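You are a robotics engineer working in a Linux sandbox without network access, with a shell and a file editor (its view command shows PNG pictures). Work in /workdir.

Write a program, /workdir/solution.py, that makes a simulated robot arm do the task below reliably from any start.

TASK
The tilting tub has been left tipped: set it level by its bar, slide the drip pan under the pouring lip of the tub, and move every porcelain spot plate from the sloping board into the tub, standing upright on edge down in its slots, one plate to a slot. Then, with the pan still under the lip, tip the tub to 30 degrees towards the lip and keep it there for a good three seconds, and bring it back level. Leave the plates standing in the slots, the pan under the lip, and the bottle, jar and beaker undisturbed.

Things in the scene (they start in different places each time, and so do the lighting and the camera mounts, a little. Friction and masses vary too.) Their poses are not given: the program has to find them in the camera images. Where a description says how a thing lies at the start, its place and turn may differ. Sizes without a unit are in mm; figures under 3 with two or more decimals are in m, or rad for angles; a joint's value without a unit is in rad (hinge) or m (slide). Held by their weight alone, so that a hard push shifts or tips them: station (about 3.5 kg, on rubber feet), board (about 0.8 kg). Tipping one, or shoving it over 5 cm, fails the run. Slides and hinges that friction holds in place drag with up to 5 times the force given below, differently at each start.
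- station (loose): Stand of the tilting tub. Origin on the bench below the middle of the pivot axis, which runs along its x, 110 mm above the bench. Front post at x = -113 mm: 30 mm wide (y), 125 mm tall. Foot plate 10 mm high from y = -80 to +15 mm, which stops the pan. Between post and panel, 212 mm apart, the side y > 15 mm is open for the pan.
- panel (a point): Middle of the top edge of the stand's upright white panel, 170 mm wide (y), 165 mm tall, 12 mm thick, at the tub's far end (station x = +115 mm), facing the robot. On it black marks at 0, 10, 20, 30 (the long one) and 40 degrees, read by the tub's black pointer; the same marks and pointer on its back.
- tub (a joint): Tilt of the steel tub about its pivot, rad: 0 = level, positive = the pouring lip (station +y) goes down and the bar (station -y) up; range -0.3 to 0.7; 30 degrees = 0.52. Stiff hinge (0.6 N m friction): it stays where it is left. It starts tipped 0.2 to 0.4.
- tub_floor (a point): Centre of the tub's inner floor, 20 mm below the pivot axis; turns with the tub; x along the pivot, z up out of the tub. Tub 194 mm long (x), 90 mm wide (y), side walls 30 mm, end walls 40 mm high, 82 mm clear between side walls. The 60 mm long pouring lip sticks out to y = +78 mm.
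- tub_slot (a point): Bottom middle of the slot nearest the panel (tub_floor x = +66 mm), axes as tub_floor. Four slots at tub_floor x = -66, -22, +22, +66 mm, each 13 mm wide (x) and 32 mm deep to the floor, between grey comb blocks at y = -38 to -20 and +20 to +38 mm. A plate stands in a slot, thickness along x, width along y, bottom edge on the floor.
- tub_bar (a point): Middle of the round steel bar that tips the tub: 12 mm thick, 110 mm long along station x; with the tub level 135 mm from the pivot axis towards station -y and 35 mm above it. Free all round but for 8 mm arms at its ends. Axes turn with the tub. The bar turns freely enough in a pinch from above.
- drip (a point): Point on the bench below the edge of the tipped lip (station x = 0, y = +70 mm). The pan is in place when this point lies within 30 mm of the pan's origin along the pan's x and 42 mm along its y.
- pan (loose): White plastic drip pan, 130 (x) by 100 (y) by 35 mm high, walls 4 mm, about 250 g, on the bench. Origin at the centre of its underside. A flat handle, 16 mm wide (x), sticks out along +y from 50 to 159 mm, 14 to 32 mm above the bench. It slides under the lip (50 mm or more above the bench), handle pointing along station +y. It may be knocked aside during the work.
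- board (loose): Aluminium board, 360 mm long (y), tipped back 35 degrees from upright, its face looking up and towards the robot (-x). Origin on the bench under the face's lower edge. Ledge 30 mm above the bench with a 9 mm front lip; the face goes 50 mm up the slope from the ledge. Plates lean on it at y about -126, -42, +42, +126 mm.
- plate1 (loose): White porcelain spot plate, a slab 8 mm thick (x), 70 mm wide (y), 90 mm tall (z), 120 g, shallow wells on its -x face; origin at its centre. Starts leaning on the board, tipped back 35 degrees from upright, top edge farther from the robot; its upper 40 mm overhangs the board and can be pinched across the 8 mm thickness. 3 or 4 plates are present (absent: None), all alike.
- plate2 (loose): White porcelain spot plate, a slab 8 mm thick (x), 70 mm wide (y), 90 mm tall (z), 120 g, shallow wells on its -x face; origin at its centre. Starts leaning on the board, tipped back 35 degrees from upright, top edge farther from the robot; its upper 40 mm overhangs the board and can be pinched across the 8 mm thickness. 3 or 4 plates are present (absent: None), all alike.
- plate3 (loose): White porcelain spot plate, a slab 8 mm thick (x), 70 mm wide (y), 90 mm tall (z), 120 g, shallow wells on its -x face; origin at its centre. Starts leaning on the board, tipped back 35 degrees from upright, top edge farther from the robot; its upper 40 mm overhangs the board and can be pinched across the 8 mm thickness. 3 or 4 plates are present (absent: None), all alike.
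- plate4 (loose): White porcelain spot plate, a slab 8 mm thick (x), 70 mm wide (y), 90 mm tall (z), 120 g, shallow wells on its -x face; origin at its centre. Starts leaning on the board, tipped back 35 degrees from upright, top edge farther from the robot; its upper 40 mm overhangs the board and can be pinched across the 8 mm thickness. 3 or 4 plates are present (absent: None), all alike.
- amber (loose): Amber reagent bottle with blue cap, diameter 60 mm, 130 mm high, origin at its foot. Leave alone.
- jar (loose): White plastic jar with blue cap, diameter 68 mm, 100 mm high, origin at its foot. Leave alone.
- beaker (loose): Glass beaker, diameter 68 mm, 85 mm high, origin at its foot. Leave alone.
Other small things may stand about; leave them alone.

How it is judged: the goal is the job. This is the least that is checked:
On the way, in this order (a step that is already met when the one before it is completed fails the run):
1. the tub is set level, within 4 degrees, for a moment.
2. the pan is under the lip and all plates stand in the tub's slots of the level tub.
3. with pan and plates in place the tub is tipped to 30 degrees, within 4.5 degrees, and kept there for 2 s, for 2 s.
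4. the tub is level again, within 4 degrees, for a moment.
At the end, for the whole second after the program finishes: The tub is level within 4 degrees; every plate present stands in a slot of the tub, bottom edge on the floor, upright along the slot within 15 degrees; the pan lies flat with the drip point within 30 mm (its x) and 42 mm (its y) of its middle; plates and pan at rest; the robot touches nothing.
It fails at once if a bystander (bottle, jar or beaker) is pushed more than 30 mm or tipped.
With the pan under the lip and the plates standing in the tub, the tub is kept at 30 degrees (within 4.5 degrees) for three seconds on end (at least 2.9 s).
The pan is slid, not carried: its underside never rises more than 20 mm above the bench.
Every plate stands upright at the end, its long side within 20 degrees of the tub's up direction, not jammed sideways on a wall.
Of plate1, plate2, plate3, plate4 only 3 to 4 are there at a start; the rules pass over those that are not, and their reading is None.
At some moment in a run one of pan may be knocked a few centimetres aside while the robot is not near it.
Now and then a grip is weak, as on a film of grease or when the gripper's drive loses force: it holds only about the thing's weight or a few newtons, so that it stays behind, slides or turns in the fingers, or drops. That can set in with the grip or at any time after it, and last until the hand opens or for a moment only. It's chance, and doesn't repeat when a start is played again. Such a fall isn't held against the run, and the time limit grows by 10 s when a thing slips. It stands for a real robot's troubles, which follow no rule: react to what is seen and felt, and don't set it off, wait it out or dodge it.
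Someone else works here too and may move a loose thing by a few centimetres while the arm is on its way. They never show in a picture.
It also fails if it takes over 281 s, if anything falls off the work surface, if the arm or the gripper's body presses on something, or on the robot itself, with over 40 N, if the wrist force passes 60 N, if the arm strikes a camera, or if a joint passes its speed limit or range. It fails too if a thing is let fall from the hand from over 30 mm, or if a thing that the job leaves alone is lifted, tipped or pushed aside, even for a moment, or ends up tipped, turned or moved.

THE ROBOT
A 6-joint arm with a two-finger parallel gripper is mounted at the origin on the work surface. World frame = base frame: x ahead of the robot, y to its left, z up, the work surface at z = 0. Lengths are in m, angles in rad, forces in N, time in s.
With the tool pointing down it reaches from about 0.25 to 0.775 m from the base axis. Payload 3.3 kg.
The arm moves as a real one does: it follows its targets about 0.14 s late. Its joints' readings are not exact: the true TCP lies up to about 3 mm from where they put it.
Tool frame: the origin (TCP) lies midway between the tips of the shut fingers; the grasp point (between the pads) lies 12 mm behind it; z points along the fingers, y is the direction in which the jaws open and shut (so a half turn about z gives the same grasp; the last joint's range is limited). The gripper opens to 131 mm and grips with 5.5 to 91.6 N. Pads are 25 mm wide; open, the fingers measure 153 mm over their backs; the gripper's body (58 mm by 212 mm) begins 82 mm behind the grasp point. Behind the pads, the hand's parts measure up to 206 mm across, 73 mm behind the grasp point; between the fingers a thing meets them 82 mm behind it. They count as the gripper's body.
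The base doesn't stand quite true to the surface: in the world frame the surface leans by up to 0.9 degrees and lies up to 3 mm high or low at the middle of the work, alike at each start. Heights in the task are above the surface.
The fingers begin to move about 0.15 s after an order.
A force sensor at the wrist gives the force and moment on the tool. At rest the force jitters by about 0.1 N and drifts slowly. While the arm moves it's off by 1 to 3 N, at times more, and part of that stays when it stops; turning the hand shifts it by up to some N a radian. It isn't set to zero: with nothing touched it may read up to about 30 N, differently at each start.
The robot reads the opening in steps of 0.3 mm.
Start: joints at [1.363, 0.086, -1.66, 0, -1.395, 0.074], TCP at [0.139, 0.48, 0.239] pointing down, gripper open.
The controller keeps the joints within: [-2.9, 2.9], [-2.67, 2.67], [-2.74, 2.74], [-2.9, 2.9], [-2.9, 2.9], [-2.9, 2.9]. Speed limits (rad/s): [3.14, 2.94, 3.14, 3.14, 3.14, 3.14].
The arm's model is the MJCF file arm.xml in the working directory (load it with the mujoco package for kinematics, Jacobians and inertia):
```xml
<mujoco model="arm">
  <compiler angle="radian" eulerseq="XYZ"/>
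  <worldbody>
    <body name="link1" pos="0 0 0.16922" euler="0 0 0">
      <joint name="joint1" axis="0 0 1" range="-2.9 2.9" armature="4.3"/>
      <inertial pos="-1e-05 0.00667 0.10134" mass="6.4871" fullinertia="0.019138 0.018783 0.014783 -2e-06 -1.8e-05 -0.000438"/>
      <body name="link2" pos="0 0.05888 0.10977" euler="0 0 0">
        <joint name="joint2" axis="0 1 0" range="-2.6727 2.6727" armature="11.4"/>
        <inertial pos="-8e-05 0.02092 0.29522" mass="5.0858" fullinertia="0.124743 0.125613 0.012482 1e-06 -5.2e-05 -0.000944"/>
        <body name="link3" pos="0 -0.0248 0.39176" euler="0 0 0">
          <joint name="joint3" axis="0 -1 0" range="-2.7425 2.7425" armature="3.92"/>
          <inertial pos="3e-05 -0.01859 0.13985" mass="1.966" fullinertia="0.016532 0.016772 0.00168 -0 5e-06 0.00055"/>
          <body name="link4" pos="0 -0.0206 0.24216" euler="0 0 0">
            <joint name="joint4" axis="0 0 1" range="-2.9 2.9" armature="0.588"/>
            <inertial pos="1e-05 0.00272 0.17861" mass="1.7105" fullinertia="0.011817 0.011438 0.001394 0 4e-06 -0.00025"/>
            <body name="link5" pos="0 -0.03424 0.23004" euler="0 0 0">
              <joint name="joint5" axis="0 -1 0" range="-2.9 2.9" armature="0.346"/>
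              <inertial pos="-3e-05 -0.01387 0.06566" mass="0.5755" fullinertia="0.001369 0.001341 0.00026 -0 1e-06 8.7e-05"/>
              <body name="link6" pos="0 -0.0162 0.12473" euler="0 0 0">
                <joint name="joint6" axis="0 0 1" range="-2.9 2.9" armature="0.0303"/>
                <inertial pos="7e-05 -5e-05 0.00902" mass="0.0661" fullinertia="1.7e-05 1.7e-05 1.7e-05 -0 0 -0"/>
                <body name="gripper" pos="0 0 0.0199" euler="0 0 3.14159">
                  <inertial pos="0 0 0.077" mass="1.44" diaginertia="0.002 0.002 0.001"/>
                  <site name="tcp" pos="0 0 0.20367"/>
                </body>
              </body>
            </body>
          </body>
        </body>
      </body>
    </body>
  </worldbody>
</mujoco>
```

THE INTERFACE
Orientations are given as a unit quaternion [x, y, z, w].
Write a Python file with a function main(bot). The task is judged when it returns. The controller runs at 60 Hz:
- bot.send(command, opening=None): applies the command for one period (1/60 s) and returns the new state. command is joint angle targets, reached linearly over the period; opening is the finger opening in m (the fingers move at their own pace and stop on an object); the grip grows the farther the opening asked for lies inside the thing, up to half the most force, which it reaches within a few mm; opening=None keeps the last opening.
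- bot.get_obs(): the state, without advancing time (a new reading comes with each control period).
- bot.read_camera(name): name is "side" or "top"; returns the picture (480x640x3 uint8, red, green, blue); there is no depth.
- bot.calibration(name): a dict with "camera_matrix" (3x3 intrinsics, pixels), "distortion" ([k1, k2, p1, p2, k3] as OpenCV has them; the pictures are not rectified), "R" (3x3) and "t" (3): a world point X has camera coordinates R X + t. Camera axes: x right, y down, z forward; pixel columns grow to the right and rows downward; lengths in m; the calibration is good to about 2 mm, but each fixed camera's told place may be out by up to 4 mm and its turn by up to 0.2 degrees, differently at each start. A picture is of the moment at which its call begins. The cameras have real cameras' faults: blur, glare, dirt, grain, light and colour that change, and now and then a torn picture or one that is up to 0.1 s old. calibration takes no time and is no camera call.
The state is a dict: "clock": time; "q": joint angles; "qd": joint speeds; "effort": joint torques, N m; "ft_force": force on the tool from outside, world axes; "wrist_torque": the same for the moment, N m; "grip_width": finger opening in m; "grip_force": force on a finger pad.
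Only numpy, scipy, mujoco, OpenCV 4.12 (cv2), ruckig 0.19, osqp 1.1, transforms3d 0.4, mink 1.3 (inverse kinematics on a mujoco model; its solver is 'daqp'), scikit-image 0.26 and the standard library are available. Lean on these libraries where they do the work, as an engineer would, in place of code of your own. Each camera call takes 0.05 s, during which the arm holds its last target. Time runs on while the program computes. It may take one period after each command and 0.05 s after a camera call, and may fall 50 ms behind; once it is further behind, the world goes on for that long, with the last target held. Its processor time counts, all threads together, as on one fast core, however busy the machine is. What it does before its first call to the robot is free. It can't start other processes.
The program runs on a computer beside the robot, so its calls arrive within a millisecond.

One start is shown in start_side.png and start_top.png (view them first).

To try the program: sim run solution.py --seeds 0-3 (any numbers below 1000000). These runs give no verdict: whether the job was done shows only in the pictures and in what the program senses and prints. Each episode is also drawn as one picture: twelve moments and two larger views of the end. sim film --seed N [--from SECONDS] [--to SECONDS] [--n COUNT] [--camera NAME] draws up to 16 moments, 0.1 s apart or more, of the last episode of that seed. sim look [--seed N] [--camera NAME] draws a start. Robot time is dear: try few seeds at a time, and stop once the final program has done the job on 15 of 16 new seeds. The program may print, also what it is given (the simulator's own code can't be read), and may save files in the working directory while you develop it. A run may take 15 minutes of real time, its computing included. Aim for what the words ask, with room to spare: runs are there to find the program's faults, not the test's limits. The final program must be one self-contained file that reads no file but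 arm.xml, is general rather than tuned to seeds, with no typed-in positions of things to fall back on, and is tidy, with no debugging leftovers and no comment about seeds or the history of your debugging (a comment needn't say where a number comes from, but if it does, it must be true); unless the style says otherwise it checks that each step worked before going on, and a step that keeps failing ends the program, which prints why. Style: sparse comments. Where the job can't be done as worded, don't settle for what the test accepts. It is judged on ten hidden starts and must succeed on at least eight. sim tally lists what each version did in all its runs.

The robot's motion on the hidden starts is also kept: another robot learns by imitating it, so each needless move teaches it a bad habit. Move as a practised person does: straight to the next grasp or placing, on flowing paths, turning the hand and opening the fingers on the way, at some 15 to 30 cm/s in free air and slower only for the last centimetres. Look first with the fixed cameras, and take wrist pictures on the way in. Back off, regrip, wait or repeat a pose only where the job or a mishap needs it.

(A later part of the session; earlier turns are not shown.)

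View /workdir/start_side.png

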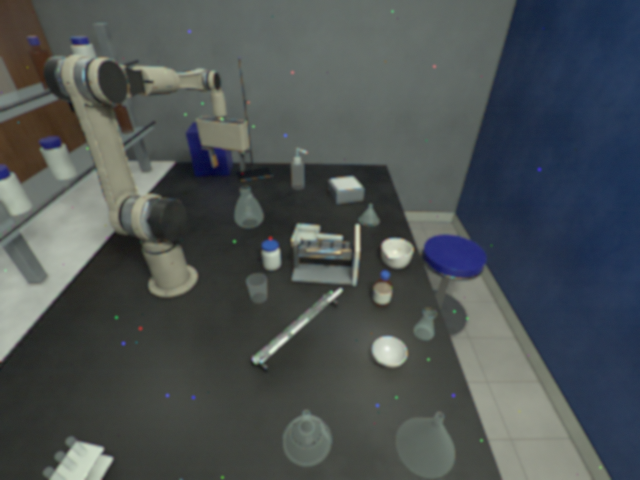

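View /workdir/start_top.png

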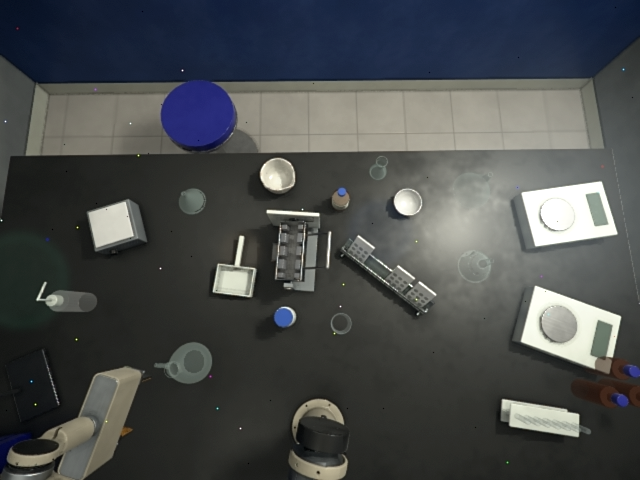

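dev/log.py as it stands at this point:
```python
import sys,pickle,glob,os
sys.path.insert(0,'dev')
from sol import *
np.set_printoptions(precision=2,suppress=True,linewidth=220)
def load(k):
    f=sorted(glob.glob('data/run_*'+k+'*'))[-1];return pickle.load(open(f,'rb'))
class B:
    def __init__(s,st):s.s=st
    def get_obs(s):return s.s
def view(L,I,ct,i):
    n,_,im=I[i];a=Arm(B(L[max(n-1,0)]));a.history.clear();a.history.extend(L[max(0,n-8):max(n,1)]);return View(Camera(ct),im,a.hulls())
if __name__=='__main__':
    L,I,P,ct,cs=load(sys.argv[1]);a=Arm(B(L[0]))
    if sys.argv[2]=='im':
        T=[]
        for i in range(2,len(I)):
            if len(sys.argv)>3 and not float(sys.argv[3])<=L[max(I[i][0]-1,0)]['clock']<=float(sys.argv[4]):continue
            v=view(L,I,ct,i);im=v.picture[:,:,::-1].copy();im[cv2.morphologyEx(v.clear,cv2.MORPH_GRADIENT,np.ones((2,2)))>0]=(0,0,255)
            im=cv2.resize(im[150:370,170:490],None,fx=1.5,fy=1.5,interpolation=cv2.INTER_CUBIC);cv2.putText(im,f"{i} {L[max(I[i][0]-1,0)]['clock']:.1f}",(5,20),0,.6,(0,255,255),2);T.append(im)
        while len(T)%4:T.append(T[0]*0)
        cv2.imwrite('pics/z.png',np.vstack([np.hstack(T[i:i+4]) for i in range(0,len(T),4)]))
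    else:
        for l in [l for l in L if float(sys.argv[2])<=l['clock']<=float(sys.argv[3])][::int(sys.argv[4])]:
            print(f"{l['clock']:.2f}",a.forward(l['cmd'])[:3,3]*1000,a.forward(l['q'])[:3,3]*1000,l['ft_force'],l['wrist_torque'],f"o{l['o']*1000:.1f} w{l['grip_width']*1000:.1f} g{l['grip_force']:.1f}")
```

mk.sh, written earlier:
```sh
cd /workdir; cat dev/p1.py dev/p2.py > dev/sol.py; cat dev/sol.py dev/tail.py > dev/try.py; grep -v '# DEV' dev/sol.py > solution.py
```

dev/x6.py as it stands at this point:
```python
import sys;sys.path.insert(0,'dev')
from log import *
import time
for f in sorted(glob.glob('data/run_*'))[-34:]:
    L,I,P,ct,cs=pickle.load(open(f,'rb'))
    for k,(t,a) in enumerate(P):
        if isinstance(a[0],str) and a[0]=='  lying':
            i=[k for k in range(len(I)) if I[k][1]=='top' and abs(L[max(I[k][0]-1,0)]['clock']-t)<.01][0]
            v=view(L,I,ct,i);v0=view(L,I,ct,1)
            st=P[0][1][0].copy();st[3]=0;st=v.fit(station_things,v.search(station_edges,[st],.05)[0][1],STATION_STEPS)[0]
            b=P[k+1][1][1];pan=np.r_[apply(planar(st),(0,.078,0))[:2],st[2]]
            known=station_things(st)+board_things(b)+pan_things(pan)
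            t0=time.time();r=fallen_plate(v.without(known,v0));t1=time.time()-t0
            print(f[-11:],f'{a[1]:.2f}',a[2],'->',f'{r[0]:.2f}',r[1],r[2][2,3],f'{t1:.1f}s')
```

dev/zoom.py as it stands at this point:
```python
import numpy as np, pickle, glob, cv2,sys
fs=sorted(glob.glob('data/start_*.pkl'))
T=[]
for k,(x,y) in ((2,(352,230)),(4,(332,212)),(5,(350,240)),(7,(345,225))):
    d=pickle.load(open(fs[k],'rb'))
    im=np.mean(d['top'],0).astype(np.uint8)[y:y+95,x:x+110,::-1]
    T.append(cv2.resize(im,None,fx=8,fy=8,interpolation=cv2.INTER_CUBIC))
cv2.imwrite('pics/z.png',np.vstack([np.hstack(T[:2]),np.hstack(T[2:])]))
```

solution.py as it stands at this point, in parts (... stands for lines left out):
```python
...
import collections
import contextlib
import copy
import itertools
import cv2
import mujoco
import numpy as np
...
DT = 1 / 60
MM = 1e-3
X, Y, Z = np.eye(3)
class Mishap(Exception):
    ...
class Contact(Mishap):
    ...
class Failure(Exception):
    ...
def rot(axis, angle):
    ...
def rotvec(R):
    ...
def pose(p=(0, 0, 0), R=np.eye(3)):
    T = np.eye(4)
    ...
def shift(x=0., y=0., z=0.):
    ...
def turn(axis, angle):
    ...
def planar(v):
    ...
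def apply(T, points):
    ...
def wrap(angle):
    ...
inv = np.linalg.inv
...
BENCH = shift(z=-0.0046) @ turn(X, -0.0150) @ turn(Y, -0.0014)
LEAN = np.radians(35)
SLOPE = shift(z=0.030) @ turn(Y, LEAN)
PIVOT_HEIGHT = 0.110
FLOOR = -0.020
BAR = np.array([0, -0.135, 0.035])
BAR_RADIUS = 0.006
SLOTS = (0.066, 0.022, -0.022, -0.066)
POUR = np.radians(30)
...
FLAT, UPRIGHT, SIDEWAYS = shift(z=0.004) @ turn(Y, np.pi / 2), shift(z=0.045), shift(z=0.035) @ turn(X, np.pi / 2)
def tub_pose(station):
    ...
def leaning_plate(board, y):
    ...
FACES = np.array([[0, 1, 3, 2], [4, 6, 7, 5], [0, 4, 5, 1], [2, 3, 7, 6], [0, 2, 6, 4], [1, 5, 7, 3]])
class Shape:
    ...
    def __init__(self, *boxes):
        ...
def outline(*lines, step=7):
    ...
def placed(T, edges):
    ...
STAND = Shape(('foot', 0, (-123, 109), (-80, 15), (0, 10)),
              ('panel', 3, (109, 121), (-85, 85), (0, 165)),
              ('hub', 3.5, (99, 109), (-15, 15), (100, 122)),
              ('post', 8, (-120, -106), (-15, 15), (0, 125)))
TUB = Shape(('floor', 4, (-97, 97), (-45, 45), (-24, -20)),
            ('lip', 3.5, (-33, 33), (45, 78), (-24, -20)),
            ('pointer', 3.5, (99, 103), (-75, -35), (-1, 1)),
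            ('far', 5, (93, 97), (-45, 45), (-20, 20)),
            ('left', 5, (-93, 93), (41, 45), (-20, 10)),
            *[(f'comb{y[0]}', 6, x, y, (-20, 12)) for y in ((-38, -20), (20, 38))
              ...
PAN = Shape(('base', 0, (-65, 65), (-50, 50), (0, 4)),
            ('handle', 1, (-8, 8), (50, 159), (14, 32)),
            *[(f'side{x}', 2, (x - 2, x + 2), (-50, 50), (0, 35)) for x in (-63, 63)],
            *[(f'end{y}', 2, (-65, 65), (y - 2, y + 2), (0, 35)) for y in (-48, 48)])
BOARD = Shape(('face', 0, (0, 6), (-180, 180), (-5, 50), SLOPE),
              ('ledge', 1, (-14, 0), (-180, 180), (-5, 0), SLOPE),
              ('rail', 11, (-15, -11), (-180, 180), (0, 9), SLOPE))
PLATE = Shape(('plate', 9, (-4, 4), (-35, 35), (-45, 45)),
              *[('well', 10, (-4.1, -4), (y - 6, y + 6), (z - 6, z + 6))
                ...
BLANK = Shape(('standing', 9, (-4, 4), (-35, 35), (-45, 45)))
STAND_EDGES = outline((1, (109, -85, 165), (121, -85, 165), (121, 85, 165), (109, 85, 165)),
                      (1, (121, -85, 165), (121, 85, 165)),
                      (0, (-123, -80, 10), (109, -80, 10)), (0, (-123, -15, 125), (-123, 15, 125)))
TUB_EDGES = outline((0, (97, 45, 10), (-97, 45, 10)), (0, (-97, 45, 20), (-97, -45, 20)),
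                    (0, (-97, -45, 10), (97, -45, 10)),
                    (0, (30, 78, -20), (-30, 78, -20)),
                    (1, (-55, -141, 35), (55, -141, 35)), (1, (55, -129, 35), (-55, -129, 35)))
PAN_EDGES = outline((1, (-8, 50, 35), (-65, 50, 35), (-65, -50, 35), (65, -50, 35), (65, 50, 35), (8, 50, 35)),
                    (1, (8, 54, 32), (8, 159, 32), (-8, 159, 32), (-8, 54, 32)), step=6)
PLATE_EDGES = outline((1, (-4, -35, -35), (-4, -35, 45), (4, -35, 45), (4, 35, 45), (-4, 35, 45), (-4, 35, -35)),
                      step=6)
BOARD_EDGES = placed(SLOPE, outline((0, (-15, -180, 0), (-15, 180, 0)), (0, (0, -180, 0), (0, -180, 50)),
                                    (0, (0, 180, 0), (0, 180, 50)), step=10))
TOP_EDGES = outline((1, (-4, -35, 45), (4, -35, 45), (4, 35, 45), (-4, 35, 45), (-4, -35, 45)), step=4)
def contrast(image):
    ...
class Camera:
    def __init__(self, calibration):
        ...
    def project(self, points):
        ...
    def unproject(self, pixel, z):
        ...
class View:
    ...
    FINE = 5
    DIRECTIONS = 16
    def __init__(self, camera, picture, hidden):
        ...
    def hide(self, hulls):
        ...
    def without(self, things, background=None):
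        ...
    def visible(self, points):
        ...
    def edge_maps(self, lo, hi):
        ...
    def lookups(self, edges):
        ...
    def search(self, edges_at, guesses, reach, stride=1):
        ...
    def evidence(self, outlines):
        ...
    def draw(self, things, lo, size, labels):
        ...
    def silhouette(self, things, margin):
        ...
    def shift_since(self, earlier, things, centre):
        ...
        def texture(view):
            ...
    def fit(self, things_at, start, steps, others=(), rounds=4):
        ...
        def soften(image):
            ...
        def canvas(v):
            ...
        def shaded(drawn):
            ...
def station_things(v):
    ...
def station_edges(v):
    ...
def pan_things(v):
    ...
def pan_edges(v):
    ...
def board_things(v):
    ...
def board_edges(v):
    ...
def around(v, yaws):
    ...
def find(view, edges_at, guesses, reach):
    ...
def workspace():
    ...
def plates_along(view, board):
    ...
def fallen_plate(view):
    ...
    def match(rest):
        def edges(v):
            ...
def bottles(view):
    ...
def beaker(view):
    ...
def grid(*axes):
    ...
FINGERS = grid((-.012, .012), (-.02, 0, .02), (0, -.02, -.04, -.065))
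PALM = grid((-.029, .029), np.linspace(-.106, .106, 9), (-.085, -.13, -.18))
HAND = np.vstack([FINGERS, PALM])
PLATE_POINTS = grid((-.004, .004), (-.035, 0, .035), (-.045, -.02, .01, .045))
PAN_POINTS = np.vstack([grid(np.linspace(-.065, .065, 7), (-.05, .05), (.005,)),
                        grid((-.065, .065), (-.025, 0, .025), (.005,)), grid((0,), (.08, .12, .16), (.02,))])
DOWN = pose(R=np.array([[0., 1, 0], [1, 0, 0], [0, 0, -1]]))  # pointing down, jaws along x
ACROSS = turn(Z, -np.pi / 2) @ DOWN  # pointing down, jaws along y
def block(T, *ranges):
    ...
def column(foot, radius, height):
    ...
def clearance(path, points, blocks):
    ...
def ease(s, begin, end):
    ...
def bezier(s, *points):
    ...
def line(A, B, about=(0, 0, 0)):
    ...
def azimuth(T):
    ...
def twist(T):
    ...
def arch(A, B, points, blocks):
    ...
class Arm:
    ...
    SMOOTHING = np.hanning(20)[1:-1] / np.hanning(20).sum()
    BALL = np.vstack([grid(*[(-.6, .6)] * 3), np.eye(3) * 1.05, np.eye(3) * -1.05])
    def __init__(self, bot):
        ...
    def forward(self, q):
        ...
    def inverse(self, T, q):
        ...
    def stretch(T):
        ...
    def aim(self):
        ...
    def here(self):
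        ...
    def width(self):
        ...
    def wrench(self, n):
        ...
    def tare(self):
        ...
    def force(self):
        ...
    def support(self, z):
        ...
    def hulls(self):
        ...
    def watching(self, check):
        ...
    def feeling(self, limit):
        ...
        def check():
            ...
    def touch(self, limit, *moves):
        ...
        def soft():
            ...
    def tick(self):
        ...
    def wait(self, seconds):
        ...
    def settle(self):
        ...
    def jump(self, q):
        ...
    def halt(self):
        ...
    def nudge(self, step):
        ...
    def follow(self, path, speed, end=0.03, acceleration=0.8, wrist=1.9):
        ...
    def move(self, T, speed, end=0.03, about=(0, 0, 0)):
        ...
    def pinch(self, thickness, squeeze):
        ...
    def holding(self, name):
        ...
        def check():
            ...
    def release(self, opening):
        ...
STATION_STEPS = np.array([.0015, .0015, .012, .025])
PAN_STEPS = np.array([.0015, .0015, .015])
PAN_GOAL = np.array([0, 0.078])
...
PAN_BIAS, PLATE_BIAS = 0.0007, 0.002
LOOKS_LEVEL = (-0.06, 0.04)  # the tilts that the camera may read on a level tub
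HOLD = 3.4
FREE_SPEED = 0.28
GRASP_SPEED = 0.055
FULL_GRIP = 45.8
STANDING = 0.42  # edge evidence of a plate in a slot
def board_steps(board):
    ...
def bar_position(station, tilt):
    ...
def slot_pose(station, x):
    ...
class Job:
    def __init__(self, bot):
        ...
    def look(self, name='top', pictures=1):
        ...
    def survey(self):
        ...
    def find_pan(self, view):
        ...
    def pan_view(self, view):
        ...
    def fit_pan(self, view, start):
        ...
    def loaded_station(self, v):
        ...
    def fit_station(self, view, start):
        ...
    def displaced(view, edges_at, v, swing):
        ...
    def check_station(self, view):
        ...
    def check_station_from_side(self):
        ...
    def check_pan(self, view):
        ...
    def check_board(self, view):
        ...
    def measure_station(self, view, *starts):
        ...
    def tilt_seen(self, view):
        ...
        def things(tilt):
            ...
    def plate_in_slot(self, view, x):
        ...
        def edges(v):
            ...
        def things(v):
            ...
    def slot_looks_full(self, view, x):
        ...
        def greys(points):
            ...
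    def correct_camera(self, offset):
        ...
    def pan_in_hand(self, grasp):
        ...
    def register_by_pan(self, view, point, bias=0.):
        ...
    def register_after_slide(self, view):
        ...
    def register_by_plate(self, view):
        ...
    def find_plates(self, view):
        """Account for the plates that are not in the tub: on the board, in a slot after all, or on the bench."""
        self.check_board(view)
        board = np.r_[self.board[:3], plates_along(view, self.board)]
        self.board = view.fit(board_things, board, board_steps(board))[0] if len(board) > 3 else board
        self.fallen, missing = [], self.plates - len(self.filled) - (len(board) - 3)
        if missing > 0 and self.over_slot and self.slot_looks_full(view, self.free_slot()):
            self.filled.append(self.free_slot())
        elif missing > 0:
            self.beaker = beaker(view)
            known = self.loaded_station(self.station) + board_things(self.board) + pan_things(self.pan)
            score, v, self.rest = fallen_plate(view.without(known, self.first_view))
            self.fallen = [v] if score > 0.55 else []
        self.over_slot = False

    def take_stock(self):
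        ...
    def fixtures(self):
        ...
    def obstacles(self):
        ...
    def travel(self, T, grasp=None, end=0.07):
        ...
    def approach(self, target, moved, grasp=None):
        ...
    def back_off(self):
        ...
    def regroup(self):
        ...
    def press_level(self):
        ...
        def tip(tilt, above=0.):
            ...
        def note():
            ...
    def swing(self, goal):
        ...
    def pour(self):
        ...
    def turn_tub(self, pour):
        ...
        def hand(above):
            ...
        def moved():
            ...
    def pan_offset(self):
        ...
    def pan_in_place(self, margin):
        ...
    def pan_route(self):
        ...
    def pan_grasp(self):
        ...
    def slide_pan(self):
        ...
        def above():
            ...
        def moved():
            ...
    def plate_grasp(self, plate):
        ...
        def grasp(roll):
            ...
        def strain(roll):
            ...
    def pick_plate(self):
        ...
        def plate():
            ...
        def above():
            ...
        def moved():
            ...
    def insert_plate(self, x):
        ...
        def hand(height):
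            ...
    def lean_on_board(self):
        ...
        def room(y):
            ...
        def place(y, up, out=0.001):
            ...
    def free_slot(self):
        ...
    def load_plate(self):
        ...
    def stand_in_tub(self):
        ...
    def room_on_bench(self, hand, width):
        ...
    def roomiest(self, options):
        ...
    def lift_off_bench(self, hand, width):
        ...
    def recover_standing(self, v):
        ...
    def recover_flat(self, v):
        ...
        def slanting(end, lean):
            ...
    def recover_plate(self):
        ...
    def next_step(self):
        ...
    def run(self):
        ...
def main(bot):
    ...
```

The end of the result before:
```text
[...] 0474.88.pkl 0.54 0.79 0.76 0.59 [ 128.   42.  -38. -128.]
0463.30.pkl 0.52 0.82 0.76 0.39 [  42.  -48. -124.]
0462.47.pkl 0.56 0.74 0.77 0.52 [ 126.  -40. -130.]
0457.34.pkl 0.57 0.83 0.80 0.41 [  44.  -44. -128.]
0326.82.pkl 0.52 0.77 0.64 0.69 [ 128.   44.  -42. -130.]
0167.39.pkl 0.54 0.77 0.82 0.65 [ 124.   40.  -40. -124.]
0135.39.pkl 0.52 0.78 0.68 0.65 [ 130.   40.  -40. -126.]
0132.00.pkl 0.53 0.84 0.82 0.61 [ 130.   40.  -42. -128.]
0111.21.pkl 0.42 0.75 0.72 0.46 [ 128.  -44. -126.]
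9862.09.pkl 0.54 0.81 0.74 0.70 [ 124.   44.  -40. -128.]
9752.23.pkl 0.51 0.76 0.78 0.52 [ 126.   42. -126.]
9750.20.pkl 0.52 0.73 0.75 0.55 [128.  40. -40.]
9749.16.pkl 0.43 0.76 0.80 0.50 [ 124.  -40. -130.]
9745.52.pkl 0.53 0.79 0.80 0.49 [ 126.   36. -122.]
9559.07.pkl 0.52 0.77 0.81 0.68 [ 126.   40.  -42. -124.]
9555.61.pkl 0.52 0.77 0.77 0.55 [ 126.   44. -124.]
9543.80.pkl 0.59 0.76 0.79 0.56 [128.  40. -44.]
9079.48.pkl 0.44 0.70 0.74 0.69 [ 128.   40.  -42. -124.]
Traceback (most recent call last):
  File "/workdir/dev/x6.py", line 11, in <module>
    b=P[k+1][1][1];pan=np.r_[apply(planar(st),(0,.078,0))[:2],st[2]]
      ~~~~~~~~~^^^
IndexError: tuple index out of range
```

```bash
cd /workdir && export OMP_NUM_THREADS=1; sed -i "s/b=P\[k+1\]\[1\]\[1\];/b=[x for _,x in P[k:] if isinstance(x[0],str) and x[0]=='  board'][0][1];/; s/\[-34:\]/[-24:]/" dev/x6.py; sed -i "s/known=station_things/pan=v.without(station_things(st)).search(pan_edges,around(pan,(-.1,0,.1)),.06)[0][1];known=station_things/" dev/x6.py; python dev/x6.py; cat > dev/x8.py <<'E'
import sys;sys.path.insert(0,'dev')
from log import *
import sol
seen=set();full=PLATE_EDGES.copy()
for f in sorted(glob.glob('data/run_*'))[::-1]:
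    try:L,I,P,ct,cs=pickle.load(open(f,'rb'))
    except Exception: continue
    k=tuple(np.round(ct['t'],5))
    if k in seen or I[1][1]!='top':continue
    seen.add(k);v=view(L,I,ct,1)
    facing = [np.array([x, y, np.arctan2(y, x) + a]) for x, y in workspace() for a in np.arange(-.64, .65, .08)]
    o=[]
    for E in (full,full[full[:,2]>.015]):
        sol.PLATE_EDGES=E
        g=[np.r_[u, .126, .042, -.042, -.126] for u in facing]
        sb,b=find(v, board_edges,g, 0.11)
        r=v.search(lambda x: board_edges(x)[::2], g, .11, stride=3)
        bad=[x for x in r if abs(apply(inv(planar(b)),np.r_[x[1][:2],0])[0])>.03 or abs(x[1][2]-b[2])>.2][:6]
        fine=max(v.search(board_edges, around(u, np.linspace(-.09, .09, 7)), 0.02)[0][0] for _,u in bad)
        o.append(f'fine {sb:.2f}/{fine:.2f} rough {r[0][0]:.2f}/{bad[0][0]:.2f} {b[:3]}')
    print(f[-11:],*o)
E
python dev/x8.py
```

```text
0111.21.pkl 0.58 [ 0.44 -0.17  2.61] -> 0.52 [ 0.44 -0.17  2.6 ] 0.004 0.8s
0132.00.pkl 0.61 [ 0.52 -0.34  2.58] -> 0.45 [0.59 0.02 3.03] 0.035 0.8s
0132.00.pkl 0.53 [0.46 0.16 1.47] -> 0.47 [0.58 0.02 3.  ] 0.035 0.9s
0135.39.pkl 0.69 [ 0.48 -0.25  2.31] -> 0.70 [ 0.45 -0.14  2.14] 0.035 0.9s
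0135.39.pkl 0.46 [ 0.54 -0.17  0.81] -> 0.70 [ 0.45 -0.14  2.14] 0.035 0.8s
0167.39.pkl 0.78 [ 0.46 -0.08  0.6 ] -> 0.74 [ 0.47 -0.08  0.6 ] 0.004 0.8s
0167.39.pkl 0.80 [ 0.28 -0.21  2.55] -> 0.77 [ 0.28 -0.21  2.53] 0.004 0.9s
0531.72.pkl 0.51 [ 0.77 -0.33 -0.09] -> 0.17 [0.56 0.03 0.84] 0.004 0.8s
0569.22.pkl 0.72 [ 0.47 -0.04 -1.77] -> 0.57 [ 0.47 -0.03  1.38] 0.004 0.9s
0569.22.pkl 0.50 [0.24 0.45 0.92] -> 0.30 [ 0.51 -0.23  2.62] 0.045 0.8s
0576.61.pkl 0.83 [ 0.44 -0.09 -0.03] -> 0.76 [ 0.44 -0.1   3.11] 0.004 0.9s
0592.82.pkl 0.75 [ 0.44 -0.08 -0.4 ] -> 0.70 [ 0.45 -0.07  2.73] 0.004 0.9s
0592.82.pkl 0.75 [ 0.44 -0.08 -0.39] -> 0.69 [ 0.45 -0.07  2.73] 0.004 0.9s
0965.72.pkl 0.46 [ 0.78 -0.06  2.02] -> 0.29 [0.7  0.03 0.  ] 0.035 0.8s
0988.18.pkl 0.63 [ 0.53 -0.12  2.19] -> 0.64 [ 0.52 -0.12  2.19] 0.035 0.9s
1062.42.pkl 0.60 [0.83 0.16 2.92] -> 0.31 [ 0.62 -0.2   2.54] 0.045 0.8s
1062.42.pkl fine 0.31/0.17 rough 0.45/0.32 [ 0.52 -0.23 -0.59] fine 0.39/0.17 rough 0.49/0.34 [ 0.52 -0.23 -0.59]
1003.75.pkl fine 0.67/0.38 rough 0.76/0.47 [ 0.48 -0.19 -0.54] fine 0.63/0.36 rough 0.73/0.44 [ 0.48 -0.19 -0.54]
0988.18.pkl fine 0.53/0.39 rough 0.60/0.48 [ 0.55 -0.24 -0.65] fine 0.51/0.30 rough 0.59/0.41 [ 0.6  -0.17 -0.67]
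0965.72.pkl fine 0.54/0.38 rough 0.62/0.46 [ 0.42 -0.26 -0.64] fine 0.52/0.33 rough 0.58/0.42 [ 0.42 -0.26 -0.63]
0881.46.pkl fine 0.68/0.40 rough 0.75/0.47 [ 0.41 -0.26 -0.61] fine 0.64/0.36 rough 0.72/0.45 [ 0.41 -0.26 -0.62]
0878.23.pkl fine 0.70/0.37 rough 0.76/0.49 [ 0.44 -0.17 -0.53] fine 0.66/0.33 rough 0.73/0.44 [ 0.44 -0.17 -0.55]
0872.63.pkl fine 0.49/0.26 rough 0.61/0.39 [ 0.43 -0.27 -0.76] fine 0.52/0.22 rough 0.62/0.40 [ 0.43 -0.26 -0.76]
0864.30.pkl fine 0.50/0.30 rough 0.58/0.46 [ 0.48 -0.22 -0.53] fine 0.47/0.29 rough 0.56/0.47 [ 0.48 -0.22 -0.51]
0592.82.pkl fine 0.47/0.26 rough 0.54/0.37 [ 0.47 -0.2  -0.57] fine 0.44/0.26 rough 0.52/0.38 [ 0.47 -0.2  -0.57]
0531.72.pkl fine 0.49/0.25 rough 0.54/0.37 [ 0.45 -0.27 -0.86] fine 0.49/0.24 rough 0.54/0.36 [ 0.45 -0.27 -0.85]
0474.88.pkl fine 0.59/0.35 rough 0.67/0.43 [ 0.4  -0.26 -0.86] fine 0.55/0.30 rough 0.63/0.43 [ 0.4  -0.26 -0.86]
0463.30.pkl fine 0.39/0.24 rough 0.52/0.40 [ 0.52 -0.23 -0.63] fine 0.39/0.21 rough 0.50/0.39 [ 0.52 -0.23 -0.63]
0462.47.pkl fine 0.52/0.35 rough 0.59/0.40 [ 0.46 -0.29 -0.7 ] fine 0.49/0.35 rough 0.57/0.42 [ 0.46 -0.29 -0.69]
0457.34.pkl fine 0.41/0.26 rough 0.53/0.38 [ 0.51 -0.2  -0.59] fine 0.43/0.21 rough 0.52/0.36 [ 0.51 -0.2  -0.62]
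0326.82.pkl fine 0.69/0.41 rough 0.75/0.46 [ 0.45 -0.18 -0.4 ] fine 0.65/0.35 rough 0.72/0.42 [ 0.45 -0.18 -0.4 ]
0167.39.pkl fine 0.65/0.43 rough 0.76/0.47 [ 0.45 -0.26 -0.59] fine 0.63/0.40 rough 0.73/0.42 [ 0.45 -0.26 -0.59]
0135.39.pkl fine 0.65/0.39 rough 0.73/0.46 [ 0.44 -0.26 -0.75] fine 0.63/0.29 rough 0.70/0.40 [ 0.44 -0.26 -0.75]
0132.00.pkl fine 0.61/0.34 rough 0.68/0.45 [ 0.51 -0.28 -0.49] fine 0.61/0.31 rough 0.68/0.44 [ 0.51 -0.28 -0.48]
0111.21.pkl fine 0.46/0.29 rough 0.52/0.34 [ 0.47 -0.28 -0.65] fine 0.44/0.27 rough 0.51/0.33 [ 0.47 -0.28 -0.65]
9862.09.pkl fine 0.70/0.44 rough 0.76/0.52 [ 0.48 -0.3  -0.73] fine 0.67/0.38 rough 0.73/0.48 [ 0.48 -0.3  -0.72]
9752.23.pkl fine 0.52/0.26 rough 0.57/0.39 [ 0.53 -0.28 -0.44] fine 0.51/0.28 rough 0.55/0.40 [ 0.53 -0.28 -0.44]
9750.20.pkl fine 0.55/0.39 rough 0.61/0.45 [ 0.52 -0.23 -0.7 ] fine 0.51/0.36 rough 0.59/0.41 [ 0.52 -0.23 -0.7 ]
9749.16.pkl fine 0.50/0.30 rough 0.63/0.45 [ 0.45 -0.19 -0.6 ] fine 0.49/0.36 rough 0.62/0.47 [ 0.45 -0.19 -0.6 ]
9745.52.pkl fine 0.49/0.30 rough 0.60/0.45 [ 0.46 -0.22 -0.44] fine 0.48/0.31 rough 0.58/0.39 [ 0.46 -0.22 -0.44]
9559.07.pkl fine 0.68/0.42 rough 0.76/0.49 [ 0.51 -0.22 -0.59] fine 0.64/0.39 rough 0.73/0.45 [ 0.51 -0.22 -0.59]
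9555.61.pkl fine 0.55/0.49 rough 0.62/0.43 [ 0.44 -0.28 -0.61] fine 0.51/0.42 rough 0.58/0.45 [ 0.44 -0.28 -0.61]
9543.80.pkl fine 0.56/0.41 rough 0.63/0.48 [ 0.46 -0.29 -0.82] fine 0.52/0.44 rough 0.60/0.48 [ 0.45 -0.29 -0.8 ]
9079.48.pkl fine 0.69/0.41 rough 0.74/0.49 [ 0.44 -0.24 -0.72] fine 0.66/0.37 rough 0.71/0.44 [ 0.44 -0.24 -0.71]
```

```bash
cd /workdir && sed -i 's/self.fallen = \[v\] if score > 0.55 else/self.fallen = [v] if score > 0.48 else/' dev/p2.py && sh dev/mk.sh && md5sum solution.py && sim run solution.py --seeds 100-103 2>&1 | cut -c1-240
```

```text
78f7355e9c52af86140d8d3b3fc3e08e  solution.py
seed 100: ran (65.75 s, 0.57 s of it while the program computed)
  peaks (forces smoothed over 0.04 s; joint_speed as a share of its limit): {'wrist_N': 18.35, 'joint_speed': 0.51}; upsets: ['pan knocked at 19.3 s']
  printed:
    Done: 4 plates stand in the level tub, poured over the pan.
seed 101: ran (65.59 s, 0.71 s of it while the program computed)
  peaks (forces smoothed over 0.04 s; joint_speed as a share of its limit): {'wrist_N': 18.55, 'joint_speed': 0.6}; upsets: ['pan knocked at 32.3 s']
  printed:
    Done: 4 plates stand in the level tub, poured over the pan.
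seed 102: ran (52.1 s, 0.62 s of it while the program computed)
  peaks (forces smoothed over 0.04 s; joint_speed as a share of its limit): {'wrist_N': 17.14, 'joint_speed': 0.6}; upsets: ['station was moved 26 mm at 3.6 s']
  printed:
    Done: 3 plates stand in the level tub, poured over the pan.
seed 103: ran (66.04 s, 0.81 s of it while the program computed)
  peaks (forces smoothed over 0.04 s; joint_speed as a share of its limit): {'wrist_N': 21.06, 'joint_speed': 0.6}; upsets: ['station was moved 18 mm at 3.3 s', 'pan knocked at 35.3 s']
  printed:
    loading plate 1: the tub is not level
    Done: 3 plates stand in the level tub, poured over the pan.
seed 100 drawn, picture: /workdir/pics/film_75_100.png
seed 101 drawn, picture: /workdir/pics/film_75_101.png
seed 102 drawn, picture: /workdir/pics/film_75_102.png
seed 103 drawn, picture: /workdir/pics/film_75_103.png
4 run
```

```bash
cd /workdir && cat > dev/ends.py <<'E'
import sys,glob,cv2,numpy as np
T=[]
for s in sys.argv[1:]:
    f=max(glob.glob(f'pics/film_*_{s}.png'),key=lambda f:int(f.split('_')[1]));im=cv2.imread(f)
    a=cv2.resize(im[820:1000,170:410],None,fx=2,fy=2,interpolation=cv2.INTER_CUBIC);b=cv2.resize(im[820:1000,780:1020],None,fx=2,fy=2,interpolation=cv2.INTER_CUBIC)
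    t=np.hstack([a,b]);cv2.putText(t,s,(5,25),0,.9,(0,255,255),2);T.append(t)
if len(T)%2:T.append(T[0]*0)
cv2.imwrite('pics/z.png',np.vstack([np.hstack(T[i:i+2]) for i in range(0,len(T),2)]))
E
python dev/ends.py 100 101 102 103; sim film --seed 103 --from 3 --to 26 --n 16 --camera side
```

View /workdir/pics/z.png

```text
picture: /workdir/pics/part_2_103.png
```

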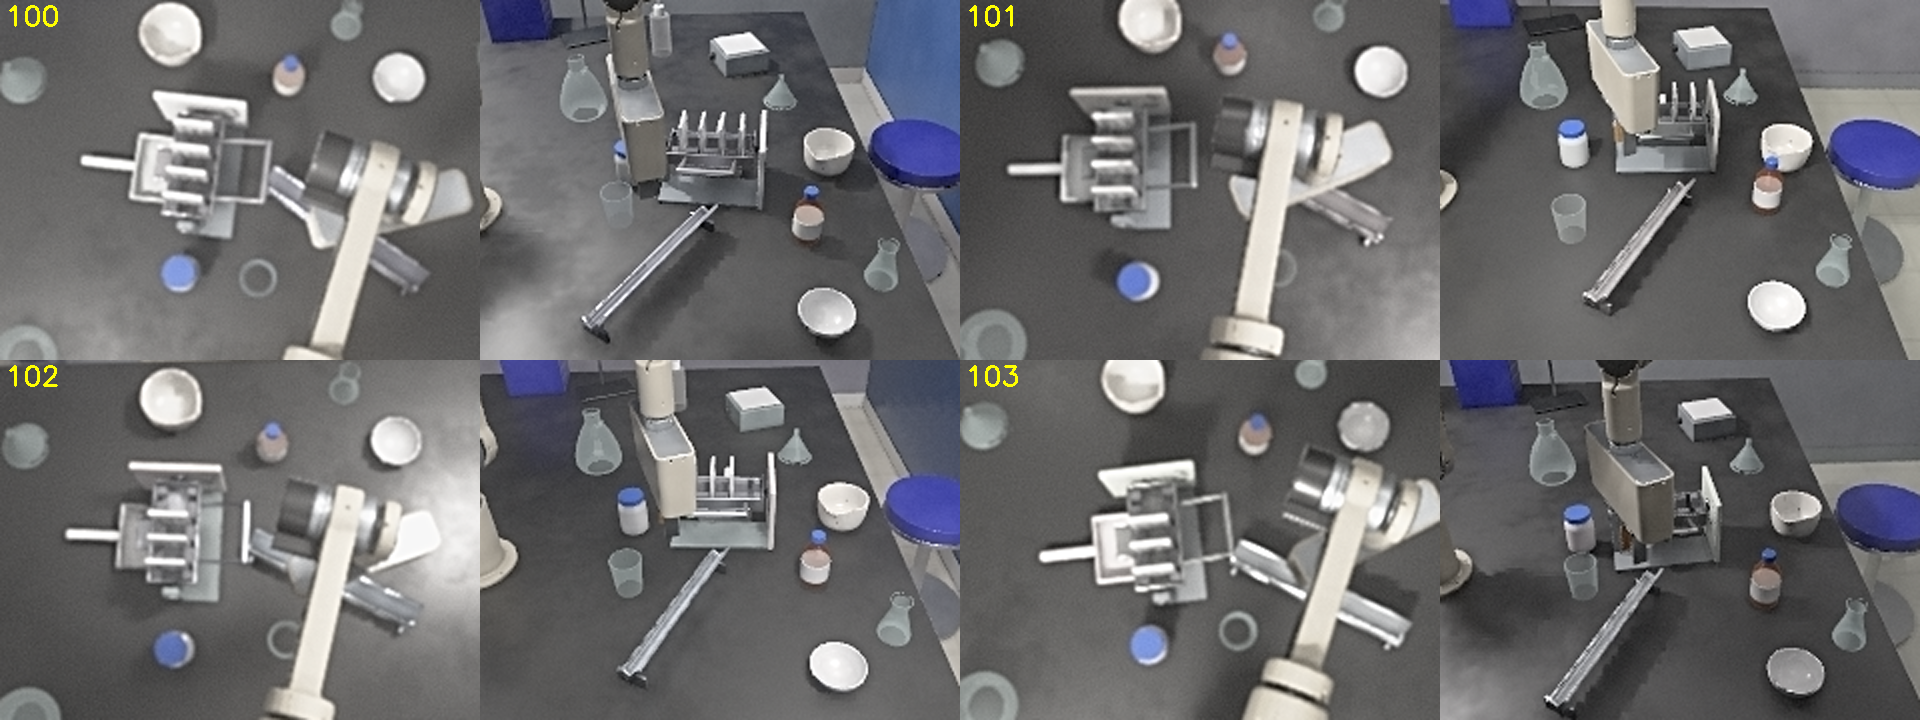

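```bash
cd /workdir && cat > dev/t6.py <<'E'

def stop(s): raise Failure('test over')
Job.stand_in_tub=stop
E
cat dev/try.py dev/t6.py > dev/try6.py; sim run dev/try6.py --seeds 103 2>&1 | cut -c1-200
```

```text
seed 103: ran (25.97 s, 0.56 s of it while the program computed)
  peaks (forces smoothed over 0.04 s; joint_speed as a share of its limit): {'wrist_N': 12.28, 'joint_speed': 0.61}; upsets: ['station was moved 18 mm at 3.2 s']
  printed:
      0.00 [0.526 0.106 0.109 0.369] [0.467 0.261 4.791] [ 0.413 -0.216 -0.471  0.129  0.046 -0.125] [array([ 0.752, -0.108]), array([0.329, 0.106])]
      5.20   press [-0.1 -1.   0.1  1.1  0.8 -0.5 -0.3  0.1 -0.5  5.4  5.5  5.1  5.5  5.   5.3  5.2  5.3  4.8  5.2  5. ] [ 0.478  0.298 -0.78 ]
      5.40   slide [-0.042  0.161 -1.601] [np.float64(0.0), 0.018, np.float64(0.0)]
      7.18 the station has been moved [0.526 0.089 0.107 0.   ] 0.6241565
      7.18   slide [-0.04   0.178 -1.6  ] [np.float64(0.0), 0.018, np.float64(0.0)]
      8.95   pan miss [-6.99  0.  ] -0.01138850940769398 0.5043478260869565 0.87990326
      8.95   camera offset [ 0.55  -6.969]
     13.87   pan miss [ 2.505 -2.871] -0.013770126247877268 1.0 0.83636504
     13.87   camera offset [-2.487 -0.296]
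     14.83   station [  0.227  -0.187   0.339 109.991] 0.7038327
     14.83 loading plate 1: the tub is not level
     18.02   station [ 0.013 -0.167 -0.111 24.9  ] 0.70548725
     18.02   board [ 0.411 -0.223 -0.471  0.129  0.046 -0.125] [] []
     18.02   stock [0.524 0.081 0.107 0.135] [0, 0, 0, 0] [ 0.003  0.076 -0.003]
     21.78   press [ 0.  -0.8 -0.3  0.7  0.2 -0.1  0.   4.   9.2  9.8  9.4  9.4  8.9] [ 0.243 -0.21   0.06 ]
     23.60   station [-0.221  0.107 -0.606 -7.8  ] 0.72483784
     24.13   plate [-1.482 -0.001 -0.029] 45.79043626785278 0.007905 [ 0.461  0.039 -1.344]
     24.62 Stopped: test over.
    data/run_1799221312.62.pkl
seed 103 drawn, picture: /workdir/pics/film_76_103.png
1 run
```

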